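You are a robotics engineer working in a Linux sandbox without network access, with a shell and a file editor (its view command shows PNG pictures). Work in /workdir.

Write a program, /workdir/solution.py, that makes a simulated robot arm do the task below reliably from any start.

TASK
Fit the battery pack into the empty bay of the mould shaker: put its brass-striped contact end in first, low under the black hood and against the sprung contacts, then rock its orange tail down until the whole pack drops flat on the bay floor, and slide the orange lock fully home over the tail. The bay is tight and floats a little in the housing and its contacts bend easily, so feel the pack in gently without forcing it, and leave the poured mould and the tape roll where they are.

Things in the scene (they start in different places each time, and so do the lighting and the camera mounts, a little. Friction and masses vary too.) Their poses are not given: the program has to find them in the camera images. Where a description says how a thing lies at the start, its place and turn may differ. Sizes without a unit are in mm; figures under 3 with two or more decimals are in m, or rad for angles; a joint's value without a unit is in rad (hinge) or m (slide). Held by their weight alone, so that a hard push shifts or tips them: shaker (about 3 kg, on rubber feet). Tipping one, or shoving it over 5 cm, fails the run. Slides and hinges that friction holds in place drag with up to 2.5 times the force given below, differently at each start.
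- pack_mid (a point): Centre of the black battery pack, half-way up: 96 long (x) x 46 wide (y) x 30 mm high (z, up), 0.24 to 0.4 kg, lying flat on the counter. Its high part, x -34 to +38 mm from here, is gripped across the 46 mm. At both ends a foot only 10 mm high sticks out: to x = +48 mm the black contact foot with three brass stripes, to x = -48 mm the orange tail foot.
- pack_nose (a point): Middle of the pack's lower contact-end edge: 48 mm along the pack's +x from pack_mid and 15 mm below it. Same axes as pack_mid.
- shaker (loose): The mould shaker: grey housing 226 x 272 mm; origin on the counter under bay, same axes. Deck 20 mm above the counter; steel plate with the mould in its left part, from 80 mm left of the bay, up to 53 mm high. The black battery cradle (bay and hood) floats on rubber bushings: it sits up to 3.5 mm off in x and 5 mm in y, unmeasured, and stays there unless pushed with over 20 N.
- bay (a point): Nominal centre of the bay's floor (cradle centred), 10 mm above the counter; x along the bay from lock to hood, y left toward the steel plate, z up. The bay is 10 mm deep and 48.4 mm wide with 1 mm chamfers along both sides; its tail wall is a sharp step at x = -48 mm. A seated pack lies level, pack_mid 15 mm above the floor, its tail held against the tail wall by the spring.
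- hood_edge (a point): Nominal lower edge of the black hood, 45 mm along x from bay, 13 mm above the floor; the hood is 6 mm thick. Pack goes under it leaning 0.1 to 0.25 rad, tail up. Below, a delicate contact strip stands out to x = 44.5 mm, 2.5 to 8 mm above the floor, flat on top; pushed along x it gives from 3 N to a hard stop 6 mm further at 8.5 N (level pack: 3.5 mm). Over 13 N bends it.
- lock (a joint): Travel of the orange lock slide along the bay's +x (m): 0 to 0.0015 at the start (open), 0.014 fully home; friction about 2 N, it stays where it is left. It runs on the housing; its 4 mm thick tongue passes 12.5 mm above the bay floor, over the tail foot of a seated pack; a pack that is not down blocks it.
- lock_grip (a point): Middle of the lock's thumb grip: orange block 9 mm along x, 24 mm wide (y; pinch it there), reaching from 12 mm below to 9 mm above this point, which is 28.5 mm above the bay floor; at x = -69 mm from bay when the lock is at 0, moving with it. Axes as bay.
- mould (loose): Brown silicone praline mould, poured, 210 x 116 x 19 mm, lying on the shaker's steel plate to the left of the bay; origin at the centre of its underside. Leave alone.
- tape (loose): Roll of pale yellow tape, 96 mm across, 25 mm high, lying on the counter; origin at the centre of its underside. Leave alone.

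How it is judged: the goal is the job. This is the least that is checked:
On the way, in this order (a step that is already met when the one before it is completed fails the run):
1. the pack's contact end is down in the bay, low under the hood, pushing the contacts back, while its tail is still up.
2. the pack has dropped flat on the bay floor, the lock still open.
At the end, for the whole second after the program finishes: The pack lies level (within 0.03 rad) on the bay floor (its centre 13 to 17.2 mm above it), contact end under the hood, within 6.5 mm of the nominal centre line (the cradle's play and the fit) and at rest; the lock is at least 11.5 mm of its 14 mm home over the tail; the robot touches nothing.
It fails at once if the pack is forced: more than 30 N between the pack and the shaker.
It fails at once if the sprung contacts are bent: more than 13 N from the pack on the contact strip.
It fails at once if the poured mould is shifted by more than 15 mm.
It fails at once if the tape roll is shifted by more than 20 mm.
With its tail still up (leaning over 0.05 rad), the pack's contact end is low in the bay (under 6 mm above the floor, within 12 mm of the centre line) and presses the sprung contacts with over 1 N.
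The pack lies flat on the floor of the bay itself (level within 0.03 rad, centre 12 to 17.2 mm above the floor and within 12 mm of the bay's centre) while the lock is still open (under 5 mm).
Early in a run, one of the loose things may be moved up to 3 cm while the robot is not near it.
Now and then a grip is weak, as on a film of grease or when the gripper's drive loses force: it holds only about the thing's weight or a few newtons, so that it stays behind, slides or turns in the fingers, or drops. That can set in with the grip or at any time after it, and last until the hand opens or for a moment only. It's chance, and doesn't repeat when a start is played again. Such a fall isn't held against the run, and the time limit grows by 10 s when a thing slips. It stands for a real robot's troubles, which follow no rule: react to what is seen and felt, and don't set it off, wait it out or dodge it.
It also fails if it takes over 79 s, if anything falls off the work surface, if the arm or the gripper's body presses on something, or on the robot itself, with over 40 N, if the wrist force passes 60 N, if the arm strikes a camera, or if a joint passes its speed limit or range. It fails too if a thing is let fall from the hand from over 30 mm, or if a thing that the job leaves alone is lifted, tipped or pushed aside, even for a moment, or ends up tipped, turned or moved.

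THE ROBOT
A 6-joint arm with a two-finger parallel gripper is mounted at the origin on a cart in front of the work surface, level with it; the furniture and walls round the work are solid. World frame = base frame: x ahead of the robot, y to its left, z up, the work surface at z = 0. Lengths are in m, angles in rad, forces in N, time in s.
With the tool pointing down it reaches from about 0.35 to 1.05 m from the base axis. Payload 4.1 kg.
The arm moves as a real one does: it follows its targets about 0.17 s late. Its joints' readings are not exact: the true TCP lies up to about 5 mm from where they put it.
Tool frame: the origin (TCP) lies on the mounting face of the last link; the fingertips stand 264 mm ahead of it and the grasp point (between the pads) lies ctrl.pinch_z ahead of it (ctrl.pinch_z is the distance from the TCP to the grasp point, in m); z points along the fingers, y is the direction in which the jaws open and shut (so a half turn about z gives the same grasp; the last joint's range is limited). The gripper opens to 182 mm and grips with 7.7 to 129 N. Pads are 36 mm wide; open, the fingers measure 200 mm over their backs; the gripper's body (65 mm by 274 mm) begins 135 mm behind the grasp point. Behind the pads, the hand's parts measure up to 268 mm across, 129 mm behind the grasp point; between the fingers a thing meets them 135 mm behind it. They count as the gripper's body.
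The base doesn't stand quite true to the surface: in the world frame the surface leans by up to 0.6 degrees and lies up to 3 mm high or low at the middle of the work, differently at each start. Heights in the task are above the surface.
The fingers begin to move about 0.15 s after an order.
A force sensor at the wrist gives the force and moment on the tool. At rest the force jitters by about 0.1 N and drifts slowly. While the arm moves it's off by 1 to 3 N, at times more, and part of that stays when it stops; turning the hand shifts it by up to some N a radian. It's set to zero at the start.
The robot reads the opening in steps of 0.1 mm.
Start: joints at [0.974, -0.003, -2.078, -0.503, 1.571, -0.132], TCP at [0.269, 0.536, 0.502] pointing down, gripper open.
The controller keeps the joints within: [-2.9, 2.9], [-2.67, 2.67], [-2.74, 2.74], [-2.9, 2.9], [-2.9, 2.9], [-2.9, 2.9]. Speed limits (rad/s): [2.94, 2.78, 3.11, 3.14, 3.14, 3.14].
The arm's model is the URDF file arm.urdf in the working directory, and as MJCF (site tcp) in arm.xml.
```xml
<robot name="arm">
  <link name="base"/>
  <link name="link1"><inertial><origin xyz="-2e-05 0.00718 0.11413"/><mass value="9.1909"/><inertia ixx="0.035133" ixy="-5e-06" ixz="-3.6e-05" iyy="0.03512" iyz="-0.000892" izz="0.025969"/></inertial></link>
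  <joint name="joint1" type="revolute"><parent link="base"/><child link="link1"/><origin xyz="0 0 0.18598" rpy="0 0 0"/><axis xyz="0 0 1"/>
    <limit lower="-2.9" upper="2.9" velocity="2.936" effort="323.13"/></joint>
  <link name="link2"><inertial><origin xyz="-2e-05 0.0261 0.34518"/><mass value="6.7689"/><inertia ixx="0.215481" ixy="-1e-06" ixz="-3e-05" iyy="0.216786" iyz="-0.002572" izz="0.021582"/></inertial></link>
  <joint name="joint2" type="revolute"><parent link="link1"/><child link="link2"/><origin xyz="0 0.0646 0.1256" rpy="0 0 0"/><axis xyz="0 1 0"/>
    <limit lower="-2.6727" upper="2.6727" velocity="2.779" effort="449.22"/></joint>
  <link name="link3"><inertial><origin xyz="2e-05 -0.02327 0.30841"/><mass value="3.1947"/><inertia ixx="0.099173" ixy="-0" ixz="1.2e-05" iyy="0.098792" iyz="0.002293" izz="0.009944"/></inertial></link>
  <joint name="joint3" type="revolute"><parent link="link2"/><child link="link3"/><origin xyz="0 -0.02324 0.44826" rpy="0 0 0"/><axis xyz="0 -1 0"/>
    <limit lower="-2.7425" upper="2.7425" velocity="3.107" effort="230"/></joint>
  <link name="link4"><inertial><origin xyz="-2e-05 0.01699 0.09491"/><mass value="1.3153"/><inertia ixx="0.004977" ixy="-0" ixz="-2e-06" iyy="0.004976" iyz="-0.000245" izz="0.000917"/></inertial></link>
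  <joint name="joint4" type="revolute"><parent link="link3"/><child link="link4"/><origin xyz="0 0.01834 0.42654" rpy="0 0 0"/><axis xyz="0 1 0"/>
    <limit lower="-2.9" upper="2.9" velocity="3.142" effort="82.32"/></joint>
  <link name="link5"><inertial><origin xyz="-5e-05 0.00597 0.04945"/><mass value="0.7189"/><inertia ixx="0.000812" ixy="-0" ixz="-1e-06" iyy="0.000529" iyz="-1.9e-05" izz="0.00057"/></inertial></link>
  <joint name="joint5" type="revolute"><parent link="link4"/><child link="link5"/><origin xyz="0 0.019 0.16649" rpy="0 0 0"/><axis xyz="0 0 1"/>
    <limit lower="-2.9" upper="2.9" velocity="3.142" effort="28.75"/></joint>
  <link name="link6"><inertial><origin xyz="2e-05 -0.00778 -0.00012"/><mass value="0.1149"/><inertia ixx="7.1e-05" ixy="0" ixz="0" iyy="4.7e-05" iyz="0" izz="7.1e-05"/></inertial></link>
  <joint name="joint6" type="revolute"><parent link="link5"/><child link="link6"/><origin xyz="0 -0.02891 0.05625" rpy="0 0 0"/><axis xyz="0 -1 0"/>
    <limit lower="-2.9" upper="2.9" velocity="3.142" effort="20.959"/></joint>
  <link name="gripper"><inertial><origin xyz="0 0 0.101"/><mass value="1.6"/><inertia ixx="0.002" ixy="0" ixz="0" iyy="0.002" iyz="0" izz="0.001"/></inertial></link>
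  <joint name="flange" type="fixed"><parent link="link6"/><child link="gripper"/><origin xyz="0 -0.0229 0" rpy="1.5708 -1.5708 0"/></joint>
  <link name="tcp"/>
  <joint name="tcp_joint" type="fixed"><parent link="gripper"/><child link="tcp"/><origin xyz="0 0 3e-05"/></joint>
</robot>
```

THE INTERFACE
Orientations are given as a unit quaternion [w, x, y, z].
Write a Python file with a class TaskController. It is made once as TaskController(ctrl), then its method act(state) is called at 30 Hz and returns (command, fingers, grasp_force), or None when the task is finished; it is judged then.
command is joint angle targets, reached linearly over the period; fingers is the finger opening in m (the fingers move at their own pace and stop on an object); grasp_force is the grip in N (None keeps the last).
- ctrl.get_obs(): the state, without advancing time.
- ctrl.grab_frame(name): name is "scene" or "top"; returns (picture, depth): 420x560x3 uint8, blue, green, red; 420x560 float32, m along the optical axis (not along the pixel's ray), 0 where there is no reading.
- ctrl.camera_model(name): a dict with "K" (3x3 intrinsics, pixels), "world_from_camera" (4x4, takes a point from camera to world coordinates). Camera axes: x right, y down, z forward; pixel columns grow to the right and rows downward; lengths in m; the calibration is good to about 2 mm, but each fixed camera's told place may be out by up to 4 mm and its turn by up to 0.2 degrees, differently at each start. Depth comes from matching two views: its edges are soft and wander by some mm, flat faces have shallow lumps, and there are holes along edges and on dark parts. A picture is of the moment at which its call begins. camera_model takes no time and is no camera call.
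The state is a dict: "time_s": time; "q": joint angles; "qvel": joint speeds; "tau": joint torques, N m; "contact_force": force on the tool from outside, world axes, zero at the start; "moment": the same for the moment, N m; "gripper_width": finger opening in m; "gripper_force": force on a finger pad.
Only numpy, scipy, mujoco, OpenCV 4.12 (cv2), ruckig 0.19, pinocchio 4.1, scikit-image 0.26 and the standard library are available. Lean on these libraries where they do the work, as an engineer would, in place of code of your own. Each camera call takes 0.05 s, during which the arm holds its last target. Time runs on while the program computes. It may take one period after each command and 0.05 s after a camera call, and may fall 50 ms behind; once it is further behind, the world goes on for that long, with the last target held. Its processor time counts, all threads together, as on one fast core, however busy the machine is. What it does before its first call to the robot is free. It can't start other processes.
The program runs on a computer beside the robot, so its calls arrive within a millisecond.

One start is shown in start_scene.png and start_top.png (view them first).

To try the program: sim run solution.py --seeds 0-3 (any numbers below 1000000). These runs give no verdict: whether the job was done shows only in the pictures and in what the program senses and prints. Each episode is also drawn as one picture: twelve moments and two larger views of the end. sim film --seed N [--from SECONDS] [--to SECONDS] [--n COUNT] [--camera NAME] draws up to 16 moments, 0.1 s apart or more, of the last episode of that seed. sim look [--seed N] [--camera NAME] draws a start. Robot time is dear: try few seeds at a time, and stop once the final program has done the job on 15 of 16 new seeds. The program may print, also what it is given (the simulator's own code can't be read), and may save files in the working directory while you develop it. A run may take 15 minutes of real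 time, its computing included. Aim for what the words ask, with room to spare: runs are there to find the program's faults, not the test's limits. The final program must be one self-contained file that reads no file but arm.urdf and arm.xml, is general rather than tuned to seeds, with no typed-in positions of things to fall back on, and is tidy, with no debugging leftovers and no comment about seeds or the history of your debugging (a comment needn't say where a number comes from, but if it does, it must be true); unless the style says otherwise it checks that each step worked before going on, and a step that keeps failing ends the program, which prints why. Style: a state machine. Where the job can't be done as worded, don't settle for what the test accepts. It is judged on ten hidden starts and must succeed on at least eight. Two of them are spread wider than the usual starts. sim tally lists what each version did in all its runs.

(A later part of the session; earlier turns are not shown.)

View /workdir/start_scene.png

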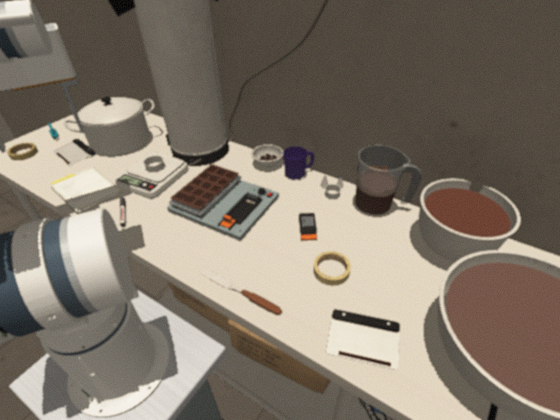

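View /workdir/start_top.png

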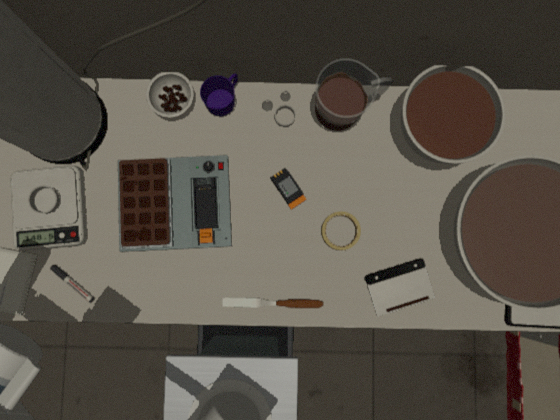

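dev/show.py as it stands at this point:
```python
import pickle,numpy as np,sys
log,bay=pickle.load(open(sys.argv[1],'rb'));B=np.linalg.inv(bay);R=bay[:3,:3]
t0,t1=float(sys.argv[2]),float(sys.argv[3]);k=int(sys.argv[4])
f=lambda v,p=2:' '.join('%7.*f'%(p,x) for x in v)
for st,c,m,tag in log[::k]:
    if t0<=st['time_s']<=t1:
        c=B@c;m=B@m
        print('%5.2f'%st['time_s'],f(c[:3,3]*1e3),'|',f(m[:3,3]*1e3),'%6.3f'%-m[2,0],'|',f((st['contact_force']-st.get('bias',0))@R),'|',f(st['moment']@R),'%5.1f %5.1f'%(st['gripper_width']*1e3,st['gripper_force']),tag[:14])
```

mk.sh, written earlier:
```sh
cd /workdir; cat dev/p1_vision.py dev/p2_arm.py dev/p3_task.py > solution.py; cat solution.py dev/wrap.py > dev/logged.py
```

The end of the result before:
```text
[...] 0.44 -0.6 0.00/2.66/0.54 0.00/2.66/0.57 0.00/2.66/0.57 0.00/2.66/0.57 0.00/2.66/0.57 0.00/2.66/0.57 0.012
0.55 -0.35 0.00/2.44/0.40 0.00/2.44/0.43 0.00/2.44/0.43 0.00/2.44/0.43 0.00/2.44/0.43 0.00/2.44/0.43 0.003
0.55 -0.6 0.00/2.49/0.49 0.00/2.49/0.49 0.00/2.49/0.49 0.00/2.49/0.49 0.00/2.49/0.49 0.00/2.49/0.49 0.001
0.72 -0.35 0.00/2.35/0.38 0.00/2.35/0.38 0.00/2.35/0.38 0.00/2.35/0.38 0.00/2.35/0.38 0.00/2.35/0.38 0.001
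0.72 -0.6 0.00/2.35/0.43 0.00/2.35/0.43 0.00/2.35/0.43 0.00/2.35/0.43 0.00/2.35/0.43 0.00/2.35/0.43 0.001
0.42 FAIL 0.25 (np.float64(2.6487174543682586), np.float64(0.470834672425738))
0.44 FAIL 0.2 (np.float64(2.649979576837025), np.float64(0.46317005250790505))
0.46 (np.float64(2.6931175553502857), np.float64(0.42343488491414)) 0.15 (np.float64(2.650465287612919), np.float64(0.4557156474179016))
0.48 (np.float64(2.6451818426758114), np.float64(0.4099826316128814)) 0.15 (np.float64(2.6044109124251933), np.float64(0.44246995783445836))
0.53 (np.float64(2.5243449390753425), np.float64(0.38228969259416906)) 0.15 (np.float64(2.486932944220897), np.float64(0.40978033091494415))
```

```bash
cd /workdir && cat >> dev/wrap.py <<'E'

_ltr=Hand.lean_to_reach
def _lr(self,p,least=0.0):
    r=_ltr(self,p,least);print('   lean %.2f at r %.3f'%(r,np.hypot(*p[:2,3])));return r
Hand.lean_to_reach=_lr
E
sh dev/mk.sh; for s in 227 206; do sim run dev/logged.py --seeds $s | grep -v feel\ ; done
```

```text
seed 227: ran (44.47 s, 0.72 s of it while the program computed)
  peaks (forces smoothed over 0.04 s; joint_speed as a share of its limit): {'wrist_N': 16.88, 'joint_speed': 0.57}
  printed:
       shaker [ 549.3 -111.5   13.3] -0.0404 lock 0.4
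       spot [ 0.7 -2.4 -0.8]
       spot [ 1.8 -2.5  0.2]
       spot [ 0.1 -0.1  0. ]
       lean 0.05 at r 0.420
       spot [10.7  6.  13.1]
    15.1 s, grasp: the pack has moved
       pack in bay [-135.4  -96.2   -9.9] [-0.     0.001  0.438]
       shaker [ 549.3 -111.5   13.2] -0.04 lock 0.4
       spot [ 0.7 -2.4 -0.8]
       spot [ 1.7 -2.5  0.1]
       lean 0.00 at r 0.431
       spot [-0.2 -0.2 -0.4]
       spot [ 1.6 -1.6  0.5]
       spot [ 1.4 -1.8  0.2]
       spot [-1.1 -4.8 -3.8]
       spot [ 0.1 -0.1  0. ]
       correct [0.   0.   1.06] y 0.00
       correct [-1.39 -0.   -0.  ] y 0.00
       lean 0.15 at r 0.489
       pack in bay [45.7  1.3 -0.7] [0.043 0.034 0.006]
       shaker [ 549.2 -112.7   13.1] -0.0386 lock 14.6
    The pack is seated and the lock is home.
       feel_bay 0.0 [ 6  6 13] | grasp 13.8 [3 4 1] | look 15.1 [3 4 2] | grasp 18.2 [5 4 5] | carry 22.4 [3 3 9] | land 25.0 [2 1 4] | press_contacts 28.4 [6 1 2] | rock 29.9 [7 2 2] | release 33.7 [7 1 4] | close_lock 34.8 [11 14 13] | verify 39.9 [2 4 5] | end 42.8 [0 1 1] id 386292
       camerr [ 3.8 -1.6 -2.2] cradle [1.4 3.6]
seed 227 drawn, picture: /workdir/pics/film_48_227.png
1 run
seed 206: ran (44.98 s, 0.69 s of it while the program computed)
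  peaks (forces smoothed over 0.04 s; joint_speed as a share of its limit): {'wrist_N': 14.37, 'joint_speed': 0.57}
  printed:
       shaker [493.2 -46.7   5.1] -0.0545 lock 1.4
       spot [0.4 1.6 1.2]
       spot [-1.2  2.   0. ]
       spot [-0.   0.1  0. ]
       lean 0.05 at r 0.425
       spot [13.3 -0.1 11.5]
    15.1 s, grasp: the pack has moved
       pack in bay [ -63.1 -179.   -10. ] [0.    0.    0.221]
       shaker [493.3 -46.7   5.2] -0.0546 lock 1.4
       spot [0.4 1.6 1.3]
       spot [-1.3  1.9 -0.1]
       lean 0.00 at r 0.439
       spot [0.  0.  0.1]
       spot [-1.  -1.4 -1.7]
       spot [-1.5 -1.  -1.9]
       spot [-2.7 -2.7 -3.8]
       spot [-0.1  0.1 -0. ]
       correct [0.   0.   0.88] y 0.00
       correct [-0.41 -0.   -0.  ] y 0.00
       lean 0.15 at r 0.418
       pack in bay [45.  -2.8 -0.5] [-0.038  0.032 -0.014]
       shaker [493.5 -47.    5.1] -0.0517 lock 14.4
    The pack is seated and the lock is home.
       feel_bay 0.0 [ 8  7 14] | grasp 13.9 [2 4 2] | look 15.1 [4 4 3] | grasp 18.2 [4 4 5] | carry 22.6 [3 3 8] | land 25.1 [3 1 5] | press_contacts 28.5 [6 2 1] | rock 30.2 [7 2 3] | release 34.2 [9 1 9] | close_lock 35.4 [ 9 16 11] | verify 40.5 [3 4 5] | end 43.4 [0 0 0] id 379207
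       camerr [-1.9 -0.8  1.8] cradle [ 1.4 -2.6]
seed 206 drawn, picture: /workdir/pics/film_49_206.png
1 run
```

```bash
cd /workdir && cat dev/logged.py > dev/leaned.py && echo "
Hand.lean_to_reach=lambda self,p,least=0.0:0.3" >> dev/leaned.py && sim run dev/leaned.py --seeds 218 | grep -v feel\ ; sim film --seed 218 --from 21 --to 42 --n 12 --camera scene
```

```text
seed 218: ran (46.28 s, 0.76 s of it while the program computed)
  peaks (forces smoothed over 0.04 s; joint_speed as a share of its limit): {'wrist_N': 19.51, 'joint_speed': 0.52}
  printed:
       shaker [493.5  -7.8  14.9] 0.0612 lock 1.0
       spot [-0.3  2.1  0.9]
       spot [ 0.7 -1.7 -0.4]
       spot [-0.  -0.1 -0.1]
       spot [-13.3  -8.4 -16.2]
    15.5 s, grasp: the pack has moved
       pack in bay [-129.6 -227.5  -10.1] [ 0.    -0.    -0.203]
       shaker [493.5  -7.9  14.9] 0.0616 lock 1.2
       spot [-0.3  2.   0.9]
       spot [ 0.7 -1.7 -0.3]
       spot [-0.  0. -0.]
       spot [ 1.1 -4.4 -1.5]
       spot [ 1.1 -4.5 -1.5]
       spot [-2.1 -5.1 -4.6]
       spot [-0.1  0.  -0.1]
       correct [0.   0.   0.76] y 0.00
       correct [0.31 0.   0.  ] y 0.00
       pack in bay [46.3  1.   3.5] [ 0.046 -0.022  0.01 ]
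       shaker [493.5  -7.8  14.9] 0.0616 lock 14.0
    The pack is seated and the lock is home.
       feel_bay 0.0 [ 7  8 14] | grasp 14.3 [2 4 2] | look 15.5 [3 4 3] | grasp 18.6 [4 4 4] | carry 23.1 [3 3 5] | land 25.9 [1 1 4] | press_contacts 29.3 [6 2 1] | rock 31.2 [8 2 3] | release 35.2 [7 1 5] | close_lock 36.7 [11 16 16] | verify 41.9 [4 4 2] | end 44.6 [2 0 1] id 377634
       camerr [-0.4 -3.  -6. ] cradle [-0.4 -4. ]
seed 218 drawn, picture: /workdir/pics/film_50_218.png
1 run
picture: /workdir/pics/part_3_218.png
```

View /workdir/pics/part_3_218.png

```bash
cd /workdir && python dev/show.py data/run_377634.pkl 29 42.5 5; python - <<'E'
import pickle,numpy as np
log,bay=pickle.load(open('/workdir/data/run_377634.pkl','rb'))
print(max(-l[0]['q'][2] for l in log))
E
```

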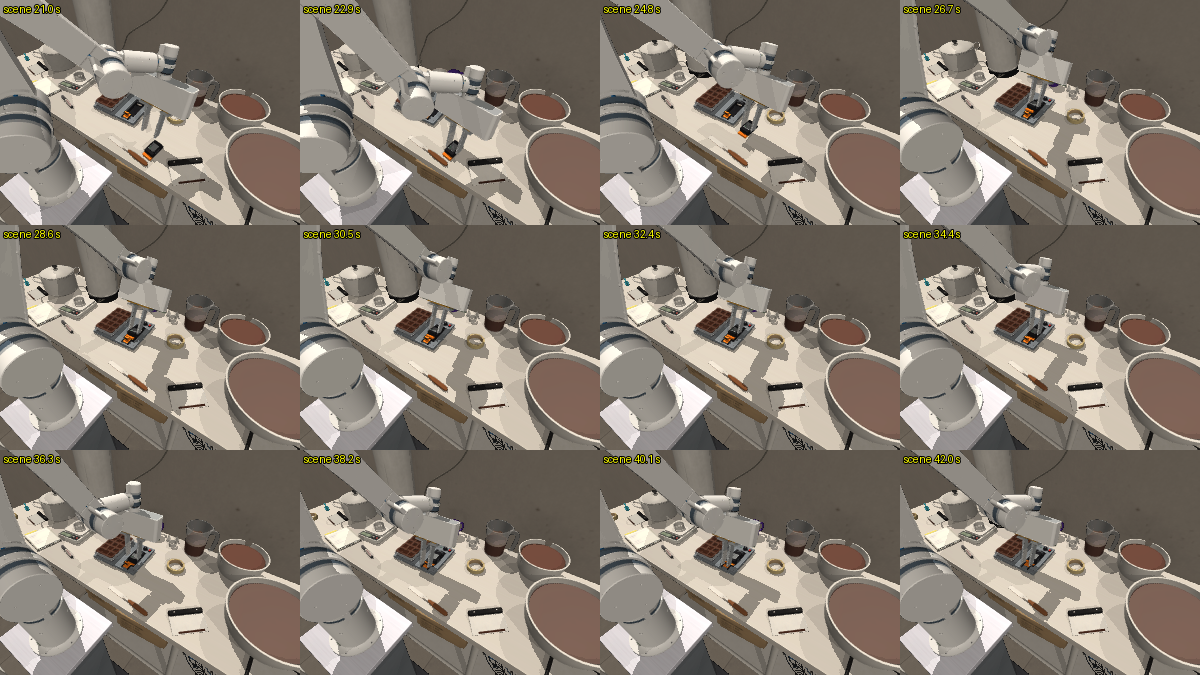

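```text
29.14   38.45   -0.10    0.80 |   37.85   -1.15    0.32  0.219 |   -0.41   -0.07   -0.11 |    0.02   -1.29   -0.04  45.6  70.0 land
29.31   38.61   -0.10    0.80 |   37.69   -1.11    0.30  0.219 |   -0.16   -0.13    0.34 |    0.03   -1.34   -0.04  45.6  70.0 press_contacts
29.48   39.45   -0.10    0.80 |   39.18   -1.40    1.01  0.218 |    0.69   -0.20    0.74 |    0.01   -1.39   -0.03  45.6  70.0 press_contacts
29.64   40.28   -0.10    0.80 |   39.12   -1.30    0.53  0.219 |   -0.39   -0.55    0.08 |   -0.03   -1.35   -0.00  45.6  70.0 press_contacts
29.81   41.11   -0.10    0.80 |   40.53   -1.07    0.88  0.218 |   -0.19   -0.10   -0.03 |    0.01   -1.36   -0.03  45.6  70.0 press_contacts
29.98   41.95   -0.10    0.80 |   41.21   -0.71    0.77  0.219 |   -0.51   -0.16   -0.27 |    0.03   -1.31   -0.02  45.6  70.0 press_contacts
30.14   42.78   -0.10    0.80 |   42.34   -0.99    0.79  0.218 |   -0.06    0.09    0.08 |    0.03   -1.35   -0.03  45.6  70.0 press_contacts
30.31   43.61   -0.10    0.80 |   42.85   -0.72    0.73  0.219 |   -0.01   -0.40   -0.49 |    0.01   -1.35   -0.02  45.6  70.0 press_contacts
30.48   44.00   -0.10    0.80 |   43.18   -0.67    0.55  0.219 |   -3.62   -0.01    0.74 |    0.06   -0.36   -0.05  45.6  70.0 press_contacts
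30.64   44.67   -0.10    0.81 |   43.55   -0.70    0.53  0.219 |   -4.13    0.37    0.85 |    0.14   -0.24   -0.08  45.6  70.0 press_contacts
30.81   45.33   -0.10    0.81 |   44.51   -0.65    0.60  0.219 |   -4.95    0.11    0.66 |    0.05   -0.09   -0.04  45.6  70.0 press_contacts
30.98   46.00   -0.10    0.81 |   45.19   -0.81    0.58  0.219 |   -4.80    0.91    1.02 |    0.31    0.04   -0.13  45.6  70.0 press_contacts
31.14   46.67   -0.07    0.81 |   45.71   -0.85    0.57  0.219 |   -5.62    0.95    0.65 |    0.42    0.20   -0.18  45.6  70.0 press_contacts
31.31   47.17   -0.07    0.81 |   47.34   -0.69    0.68  0.214 |   -6.03   -0.10    0.05 |    0.06    0.37   -0.05  45.6  70.0 rock
31.48   47.67   -0.07    0.81 |   46.89   -0.48    0.50  0.205 |   -6.40   -0.74    0.47 |   -0.26    0.47    0.04  45.6  70.0 rock
31.64   47.76   -0.07    0.81 |   47.12   -0.67    0.55  0.194 |   -6.58    0.21    0.38 |    0.08    0.50   -0.05  45.6  70.0 rock
31.81   47.84   -0.07    0.81 |   47.31   -0.56    0.63  0.184 |   -6.75   -0.34   -0.53 |   -0.13    0.49    0.02  45.6  70.0 rock
31.98   47.91   -0.07    0.81 |   47.49   -0.48    0.68  0.174 |   -6.84   -0.94   -0.37 |   -0.26    0.54    0.05  45.6  70.0 rock
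32.14   47.99   -0.10    0.81 |   47.67   -0.41    0.74  0.164 |   -6.39   -1.30   -0.70 |   -0.33    0.59    0.09  45.6  70.0 rock
32.31   48.06   -0.19    0.81 |   47.79   -0.37    0.75  0.154 |   -7.04   -1.59   -0.89 |   -0.35    0.62    0.09  45.6  70.0 rock
32.48   48.13   -0.29    0.81 |   47.89   -0.36    0.75  0.144 |   -6.71   -1.57   -0.86 |   -0.35    0.67    0.09  45.6  70.0 rock
32.64   48.21   -0.35    0.81 |   47.95   -0.36    0.74  0.134 |   -7.06   -1.06   -0.70 |   -0.34    0.71    0.07  45.6  70.0 rock
32.81   48.28   -0.39    0.81 |   48.03   -0.37    0.73  0.124 |   -7.08   -0.88   -1.00 |   -0.32    0.73    0.06  45.6  70.0 rock
32.98   48.35   -0.42    0.81 |   48.10   -0.37    0.73  0.114 |   -6.66   -1.17   -0.47 |   -0.33    0.74    0.07  45.6  70.0 rock
33.14   48.43   -0.43    0.81 |   48.14   -0.38    0.71  0.105 |   -6.92   -1.03   -1.05 |   -0.31    0.77    0.06  45.6  70.0 rock
33.31   48.45   -0.43    0.81 |   48.22   -0.37    0.72  0.095 |   -6.97   -0.88   -0.86 |   -0.30    0.79    0.06  45.6  70.0 rock
33.48   48.45   -0.47    0.81 |   48.21   -0.38    0.71  0.085 |   -6.65   -1.52   -1.02 |   -0.28    0.81    0.04  45.6  70.0 rock
33.64   48.45   -0.50    0.81 |   48.25   -0.39    0.72  0.075 |   -6.77   -0.89   -1.03 |   -0.25    0.82    0.03  45.6  70.0 rock
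33.81   48.45   -0.50    0.81 |   48.21   -0.40    0.71  0.065 |   -6.71   -0.68   -1.05 |   -0.22    0.83    0.02  45.6  70.0 rock
33.98   48.45   -0.50    0.81 |   48.21   -0.41    0.71  0.055 |   -6.78   -0.55   -1.54 |   -0.20    0.84    0.01  45.6  70.0 rock
34.14   48.45   -0.50    0.81 |   48.21   -0.41    0.70  0.045 |   -6.42   -0.60   -1.16 |   -0.19    0.85    0.01  45.6  70.0 rock
34.31   48.45   -0.50    0.81 |   48.22   -0.41    0.71  0.035 |   -6.57   -0.63   -1.19 |   -0.18    0.88    0.01  45.6  70.0 rock
34.48   48.45   -0.50    0.81 |   48.22   -0.42    0.71  0.025 |   -6.32   -0.76   -1.29 |   -0.17    0.89    0.00  45.6  70.0 rock
34.64   48.45   -0.50    0.81 |   48.23   -0.43    0.72  0.015 |   -6.37   -0.44   -1.84 |   -0.16    0.89   -0.01  45.6  70.0 rock
34.81   48.45   -0.50    0.81 |   48.24   -0.43    0.72  0.005 |   -6.23   -0.37   -1.51 |   -0.14    0.93   -0.01  45.6  70.0 rock
34.98   48.45   -0.50    0.31 |   48.02   -0.40    0.60 -0.001 |   -5.52   -0.77   -0.37 |   -0.20    0.74    0.01  45.6  70.0 rock
35.14   48.45   -0.50   -0.19 |   48.71   -0.56    0.40 -0.001 |   -6.50    0.46    1.03 |    0.26    1.09   -0.07  45.6  70.0 rock
35.31   48.45   -0.50   -0.29 |   48.82   -0.54    0.12 -0.001 |   -6.35    0.75    4.82 |    0.16    1.51   -0.09  45.6  70.0 release
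35.48   48.45   -0.50   -0.29 |   49.99   -0.86    0.63 -0.004 |   -0.31   -0.13    3.15 |    0.02   -0.53   -0.03  57.8   0.0 release
35.64   48.35   -0.50   -0.01 |   49.47   -0.60    0.40 -0.003 |    0.35    0.02    3.59 |    0.04   -0.56   -0.04  59.9   0.0 release
35.81   46.76   -0.45    4.47 |   50.19    0.01    2.53 -0.020 |    0.07    0.95    2.69 |    0.08   -0.63   -0.04  60.0   0.0 release
35.98   44.00   -0.36   11.91 |   47.50   -0.43    9.58 -0.077 |   -0.41    0.36    3.51 |    0.03   -0.43   -0.03  60.0   0.0 release
36.14   41.03   -0.28   19.46 |   43.93   -0.43   17.14 -0.139 |   -0.15    0.45    2.81 |    0.02   -0.32   -0.02  60.0   0.0 release
36.31   37.85   -0.19   27.06 |   40.92   -0.53   24.86 -0.201 |    0.12    0.46    3.50 |    0.02   -0.22   -0.03  60.0   0.0 release
36.48   34.80   -0.12   33.99 |   37.54   -0.48   32.46 -0.262 |   -0.08    0.19    3.98 |    0.02   -0.09   -0.03  60.0   0.0 release
36.64   33.90   -0.09   35.95 |   34.53   -0.28   36.56 -0.297 |   -1.24    0.20    3.80 |    0.04    0.05   -0.03  60.0   0.0 release
36.81  -19.17   -0.02   42.09 |  -17.73   -0.67   42.47 -0.002 |   -0.73   -0.91    3.74 |   -0.07   -0.00   -0.02  60.0   0.0 close_lock
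36.98  -30.05    0.71   43.12 |  -23.16    0.14   41.94  0.026 |   -0.87   -0.68    3.58 |    0.02   -0.12   -0.02  43.0   0.0 close_lock
37.14  -50.86    2.12   45.11 |  -40.86    1.05   44.11  0.117 |   -0.23   -0.61    3.61 |    0.01   -0.25   -0.03  38.1   0.0 close_lock
37.31  -69.32    3.36   46.86 |  -60.85    2.75   47.29  0.224 |   -0.14   -0.20    3.82 |    0.02   -0.43   -0.02  37.9   0.0 close_lock
37.48  -75.46    3.77   47.45 |  -72.99    3.61   48.22  0.287 |   -0.17   -0.20    3.57 |    0.03   -0.54   -0.03  37.9   0.0 close_lock
37.64  -75.64    3.79   47.37 |  -74.76    3.77   48.14  0.294 |   -0.14   -0.03    3.11 |    0.03   -0.55   -0.04  37.9   0.0 close_lock
37.81  -75.61    3.81   43.49 |  -74.94    3.81   46.62  0.293 |   -0.06    0.77    3.65 |    0.03   -0.59   -0.05  37.9   0.0 close_lock
37.98  -75.53    3.86   33.65 |  -74.84    3.84   38.90  0.294 |   -0.08   -0.31    3.48 |    0.02   -0.55   -0.03  37.9   0.0 close_lock
38.14  -75.47    3.90   25.77 |  -75.41    4.05   28.33  0.295 |   -0.04   -0.21    2.48 |    0.02   -0.58   -0.03  37.9   0.0 close_lock
38.31  -75.46    3.91   24.46 |  -75.61    4.13   24.14  0.296 |   -0.21   -0.02    3.13 |    0.02   -0.56   -0.03  37.9   0.0 close_lock
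38.48  -75.46    3.91   24.46 |  -75.41    4.08   24.27  0.295 |   -0.02   -0.14    3.50 |    0.03   -0.56   -0.03  37.9   0.0 close_lock
38.64  -75.46    3.91   24.46 |  -75.23    4.04   24.55  0.294 |   -0.07   -0.00    0.04 |    0.02   -0.56   -0.03  37.9   0.0 close_lock
38.81  -75.46    3.91   24.46 |  -75.23    4.03   24.55  0.294 |   -0.04   -0.07   -0.01 |    0.03   -0.55   -0.03  37.8   0.0 close_lock
38.98  -75.46    3.91   24.46 |  -75.23    4.03   24.55  0.294 |   -0.31    0.20    0.03 |    0.03   -0.56   -0.03  34.1   0.0 close_lock
39.14  -75.46    3.91   24.46 |  -75.23    4.03   24.55  0.294 |   -0.02    0.11   -0.07 |    0.02   -0.56   -0.04  30.0   0.0 close_lock
39.31  -75.46    3.91   24.46 |  -75.23    4.03   24.55  0.294 |   -0.09    0.01    0.13 |    0.03   -0.55   -0.04  25.9   0.0 close_lock
39.48  -75.46    4.66   24.46 |  -75.36    4.57   24.46  0.295 |    1.48   16.01    5.86 |    4.36   -0.53   -1.20  23.7  20.0 close_lock
39.64  -75.46    5.19   24.46 |  -75.34    4.88   24.50  0.295 |    1.15   -0.21    3.70 |    0.06   -0.46   -0.16  23.7  20.0 close_lock
39.81  -74.66    4.69   24.47 |  -75.35    4.97   24.54  0.295 |    2.34   -5.08    1.60 |   -1.40   -0.97    0.17  23.8  20.0 close_lock
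39.98  -72.66    4.95   24.47 |  -74.02    4.75   24.41  0.296 |   -4.68    5.51   11.18 |    1.44    1.54   -0.52  23.7  20.0 close_lock
40.14  -70.66    4.77   24.47 |  -71.68    5.00   24.52  0.295 |   -4.92   -6.58    5.69 |   -1.85    1.11    0.29  23.8  20.0 close_lock
40.31  -68.66    4.58   24.47 |  -69.50    4.75   24.46  0.295 |   -4.93    3.74    8.91 |    1.00    1.41   -0.43  23.7  20.0 close_lock
40.48  -66.66    5.00   24.47 |  -67.56    4.87   24.49  0.295 |   -5.50   -1.31    7.19 |   -0.44    1.30   -0.04  23.7  20.0 close_lock
40.64  -65.46    5.03   24.47 |  -65.77    4.75   24.45  0.296 |   -4.00    2.38   10.87 |    0.68    1.50   -0.35  23.7  20.0 close_lock
40.81  -64.79    5.05   24.47 |  -65.16    4.80   24.49  0.295 |   -4.90    1.24    8.51 |    0.30    1.38   -0.22  23.7  20.0 close_lock
40.98  -64.13    5.11   24.47 |  -64.42    4.79   24.49  0.295 |   -4.68    1.96    8.27 |    0.44    1.35   -0.26  23.7  20.0 close_lock
41.14  -63.46    5.25   24.47 |  -63.66    4.78   24.50  0.295 |   -5.15    1.86    7.94 |    0.51    1.32   -0.28  23.7  20.0 close_lock
41.31  -62.79    4.72   24.47 |  -63.05    4.97   24.52  0.295 |   -4.89   -8.05    7.17 |   -2.27    1.25    0.39  23.8  20.0 close_lock
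41.48  -62.13    4.45   24.47 |  -62.39    4.73   24.46  0.295 |   -4.76    3.21   10.20 |    0.86    1.51   -0.38  23.7  20.0 close_lock
41.64  -62.34    4.45   24.47 |  -62.32    4.71   24.39  0.295 |  -10.54    4.19   15.78 |    1.12    3.43   -0.44  23.7  20.0 close_lock
41.81  -62.34    4.45   24.47 |  -62.40    4.06   24.43  0.295 |   -0.33    0.02   -0.30 |    0.03   -0.55   -0.03  37.0   0.0 close_lock
41.98  -62.35    4.44   25.91 |  -62.28    4.60   24.41  0.295 |    0.09    0.09   -0.39 |    0.03   -0.58   -0.03  37.9   0.0 verify
42.14  -62.46    4.37   39.94 |  -62.60    4.63   30.32  0.296 |    0.02   -0.19   -1.10 |   -0.00   -0.66   -0.03  37.9   0.0 verify
42.31  -62.66    4.23   65.32 |  -63.67    4.72   52.09  0.297 |   -0.52    0.14   -2.43 |    0.02   -0.56   -0.03  37.9   0.0 verify
42.48  -62.81    4.13   85.68 |  -61.72    4.09   78.99  0.293 |    0.05   -0.98    0.77 |    0.02   -0.54   -0.03  37.9   0.0 verify
2.5964247947279198
```

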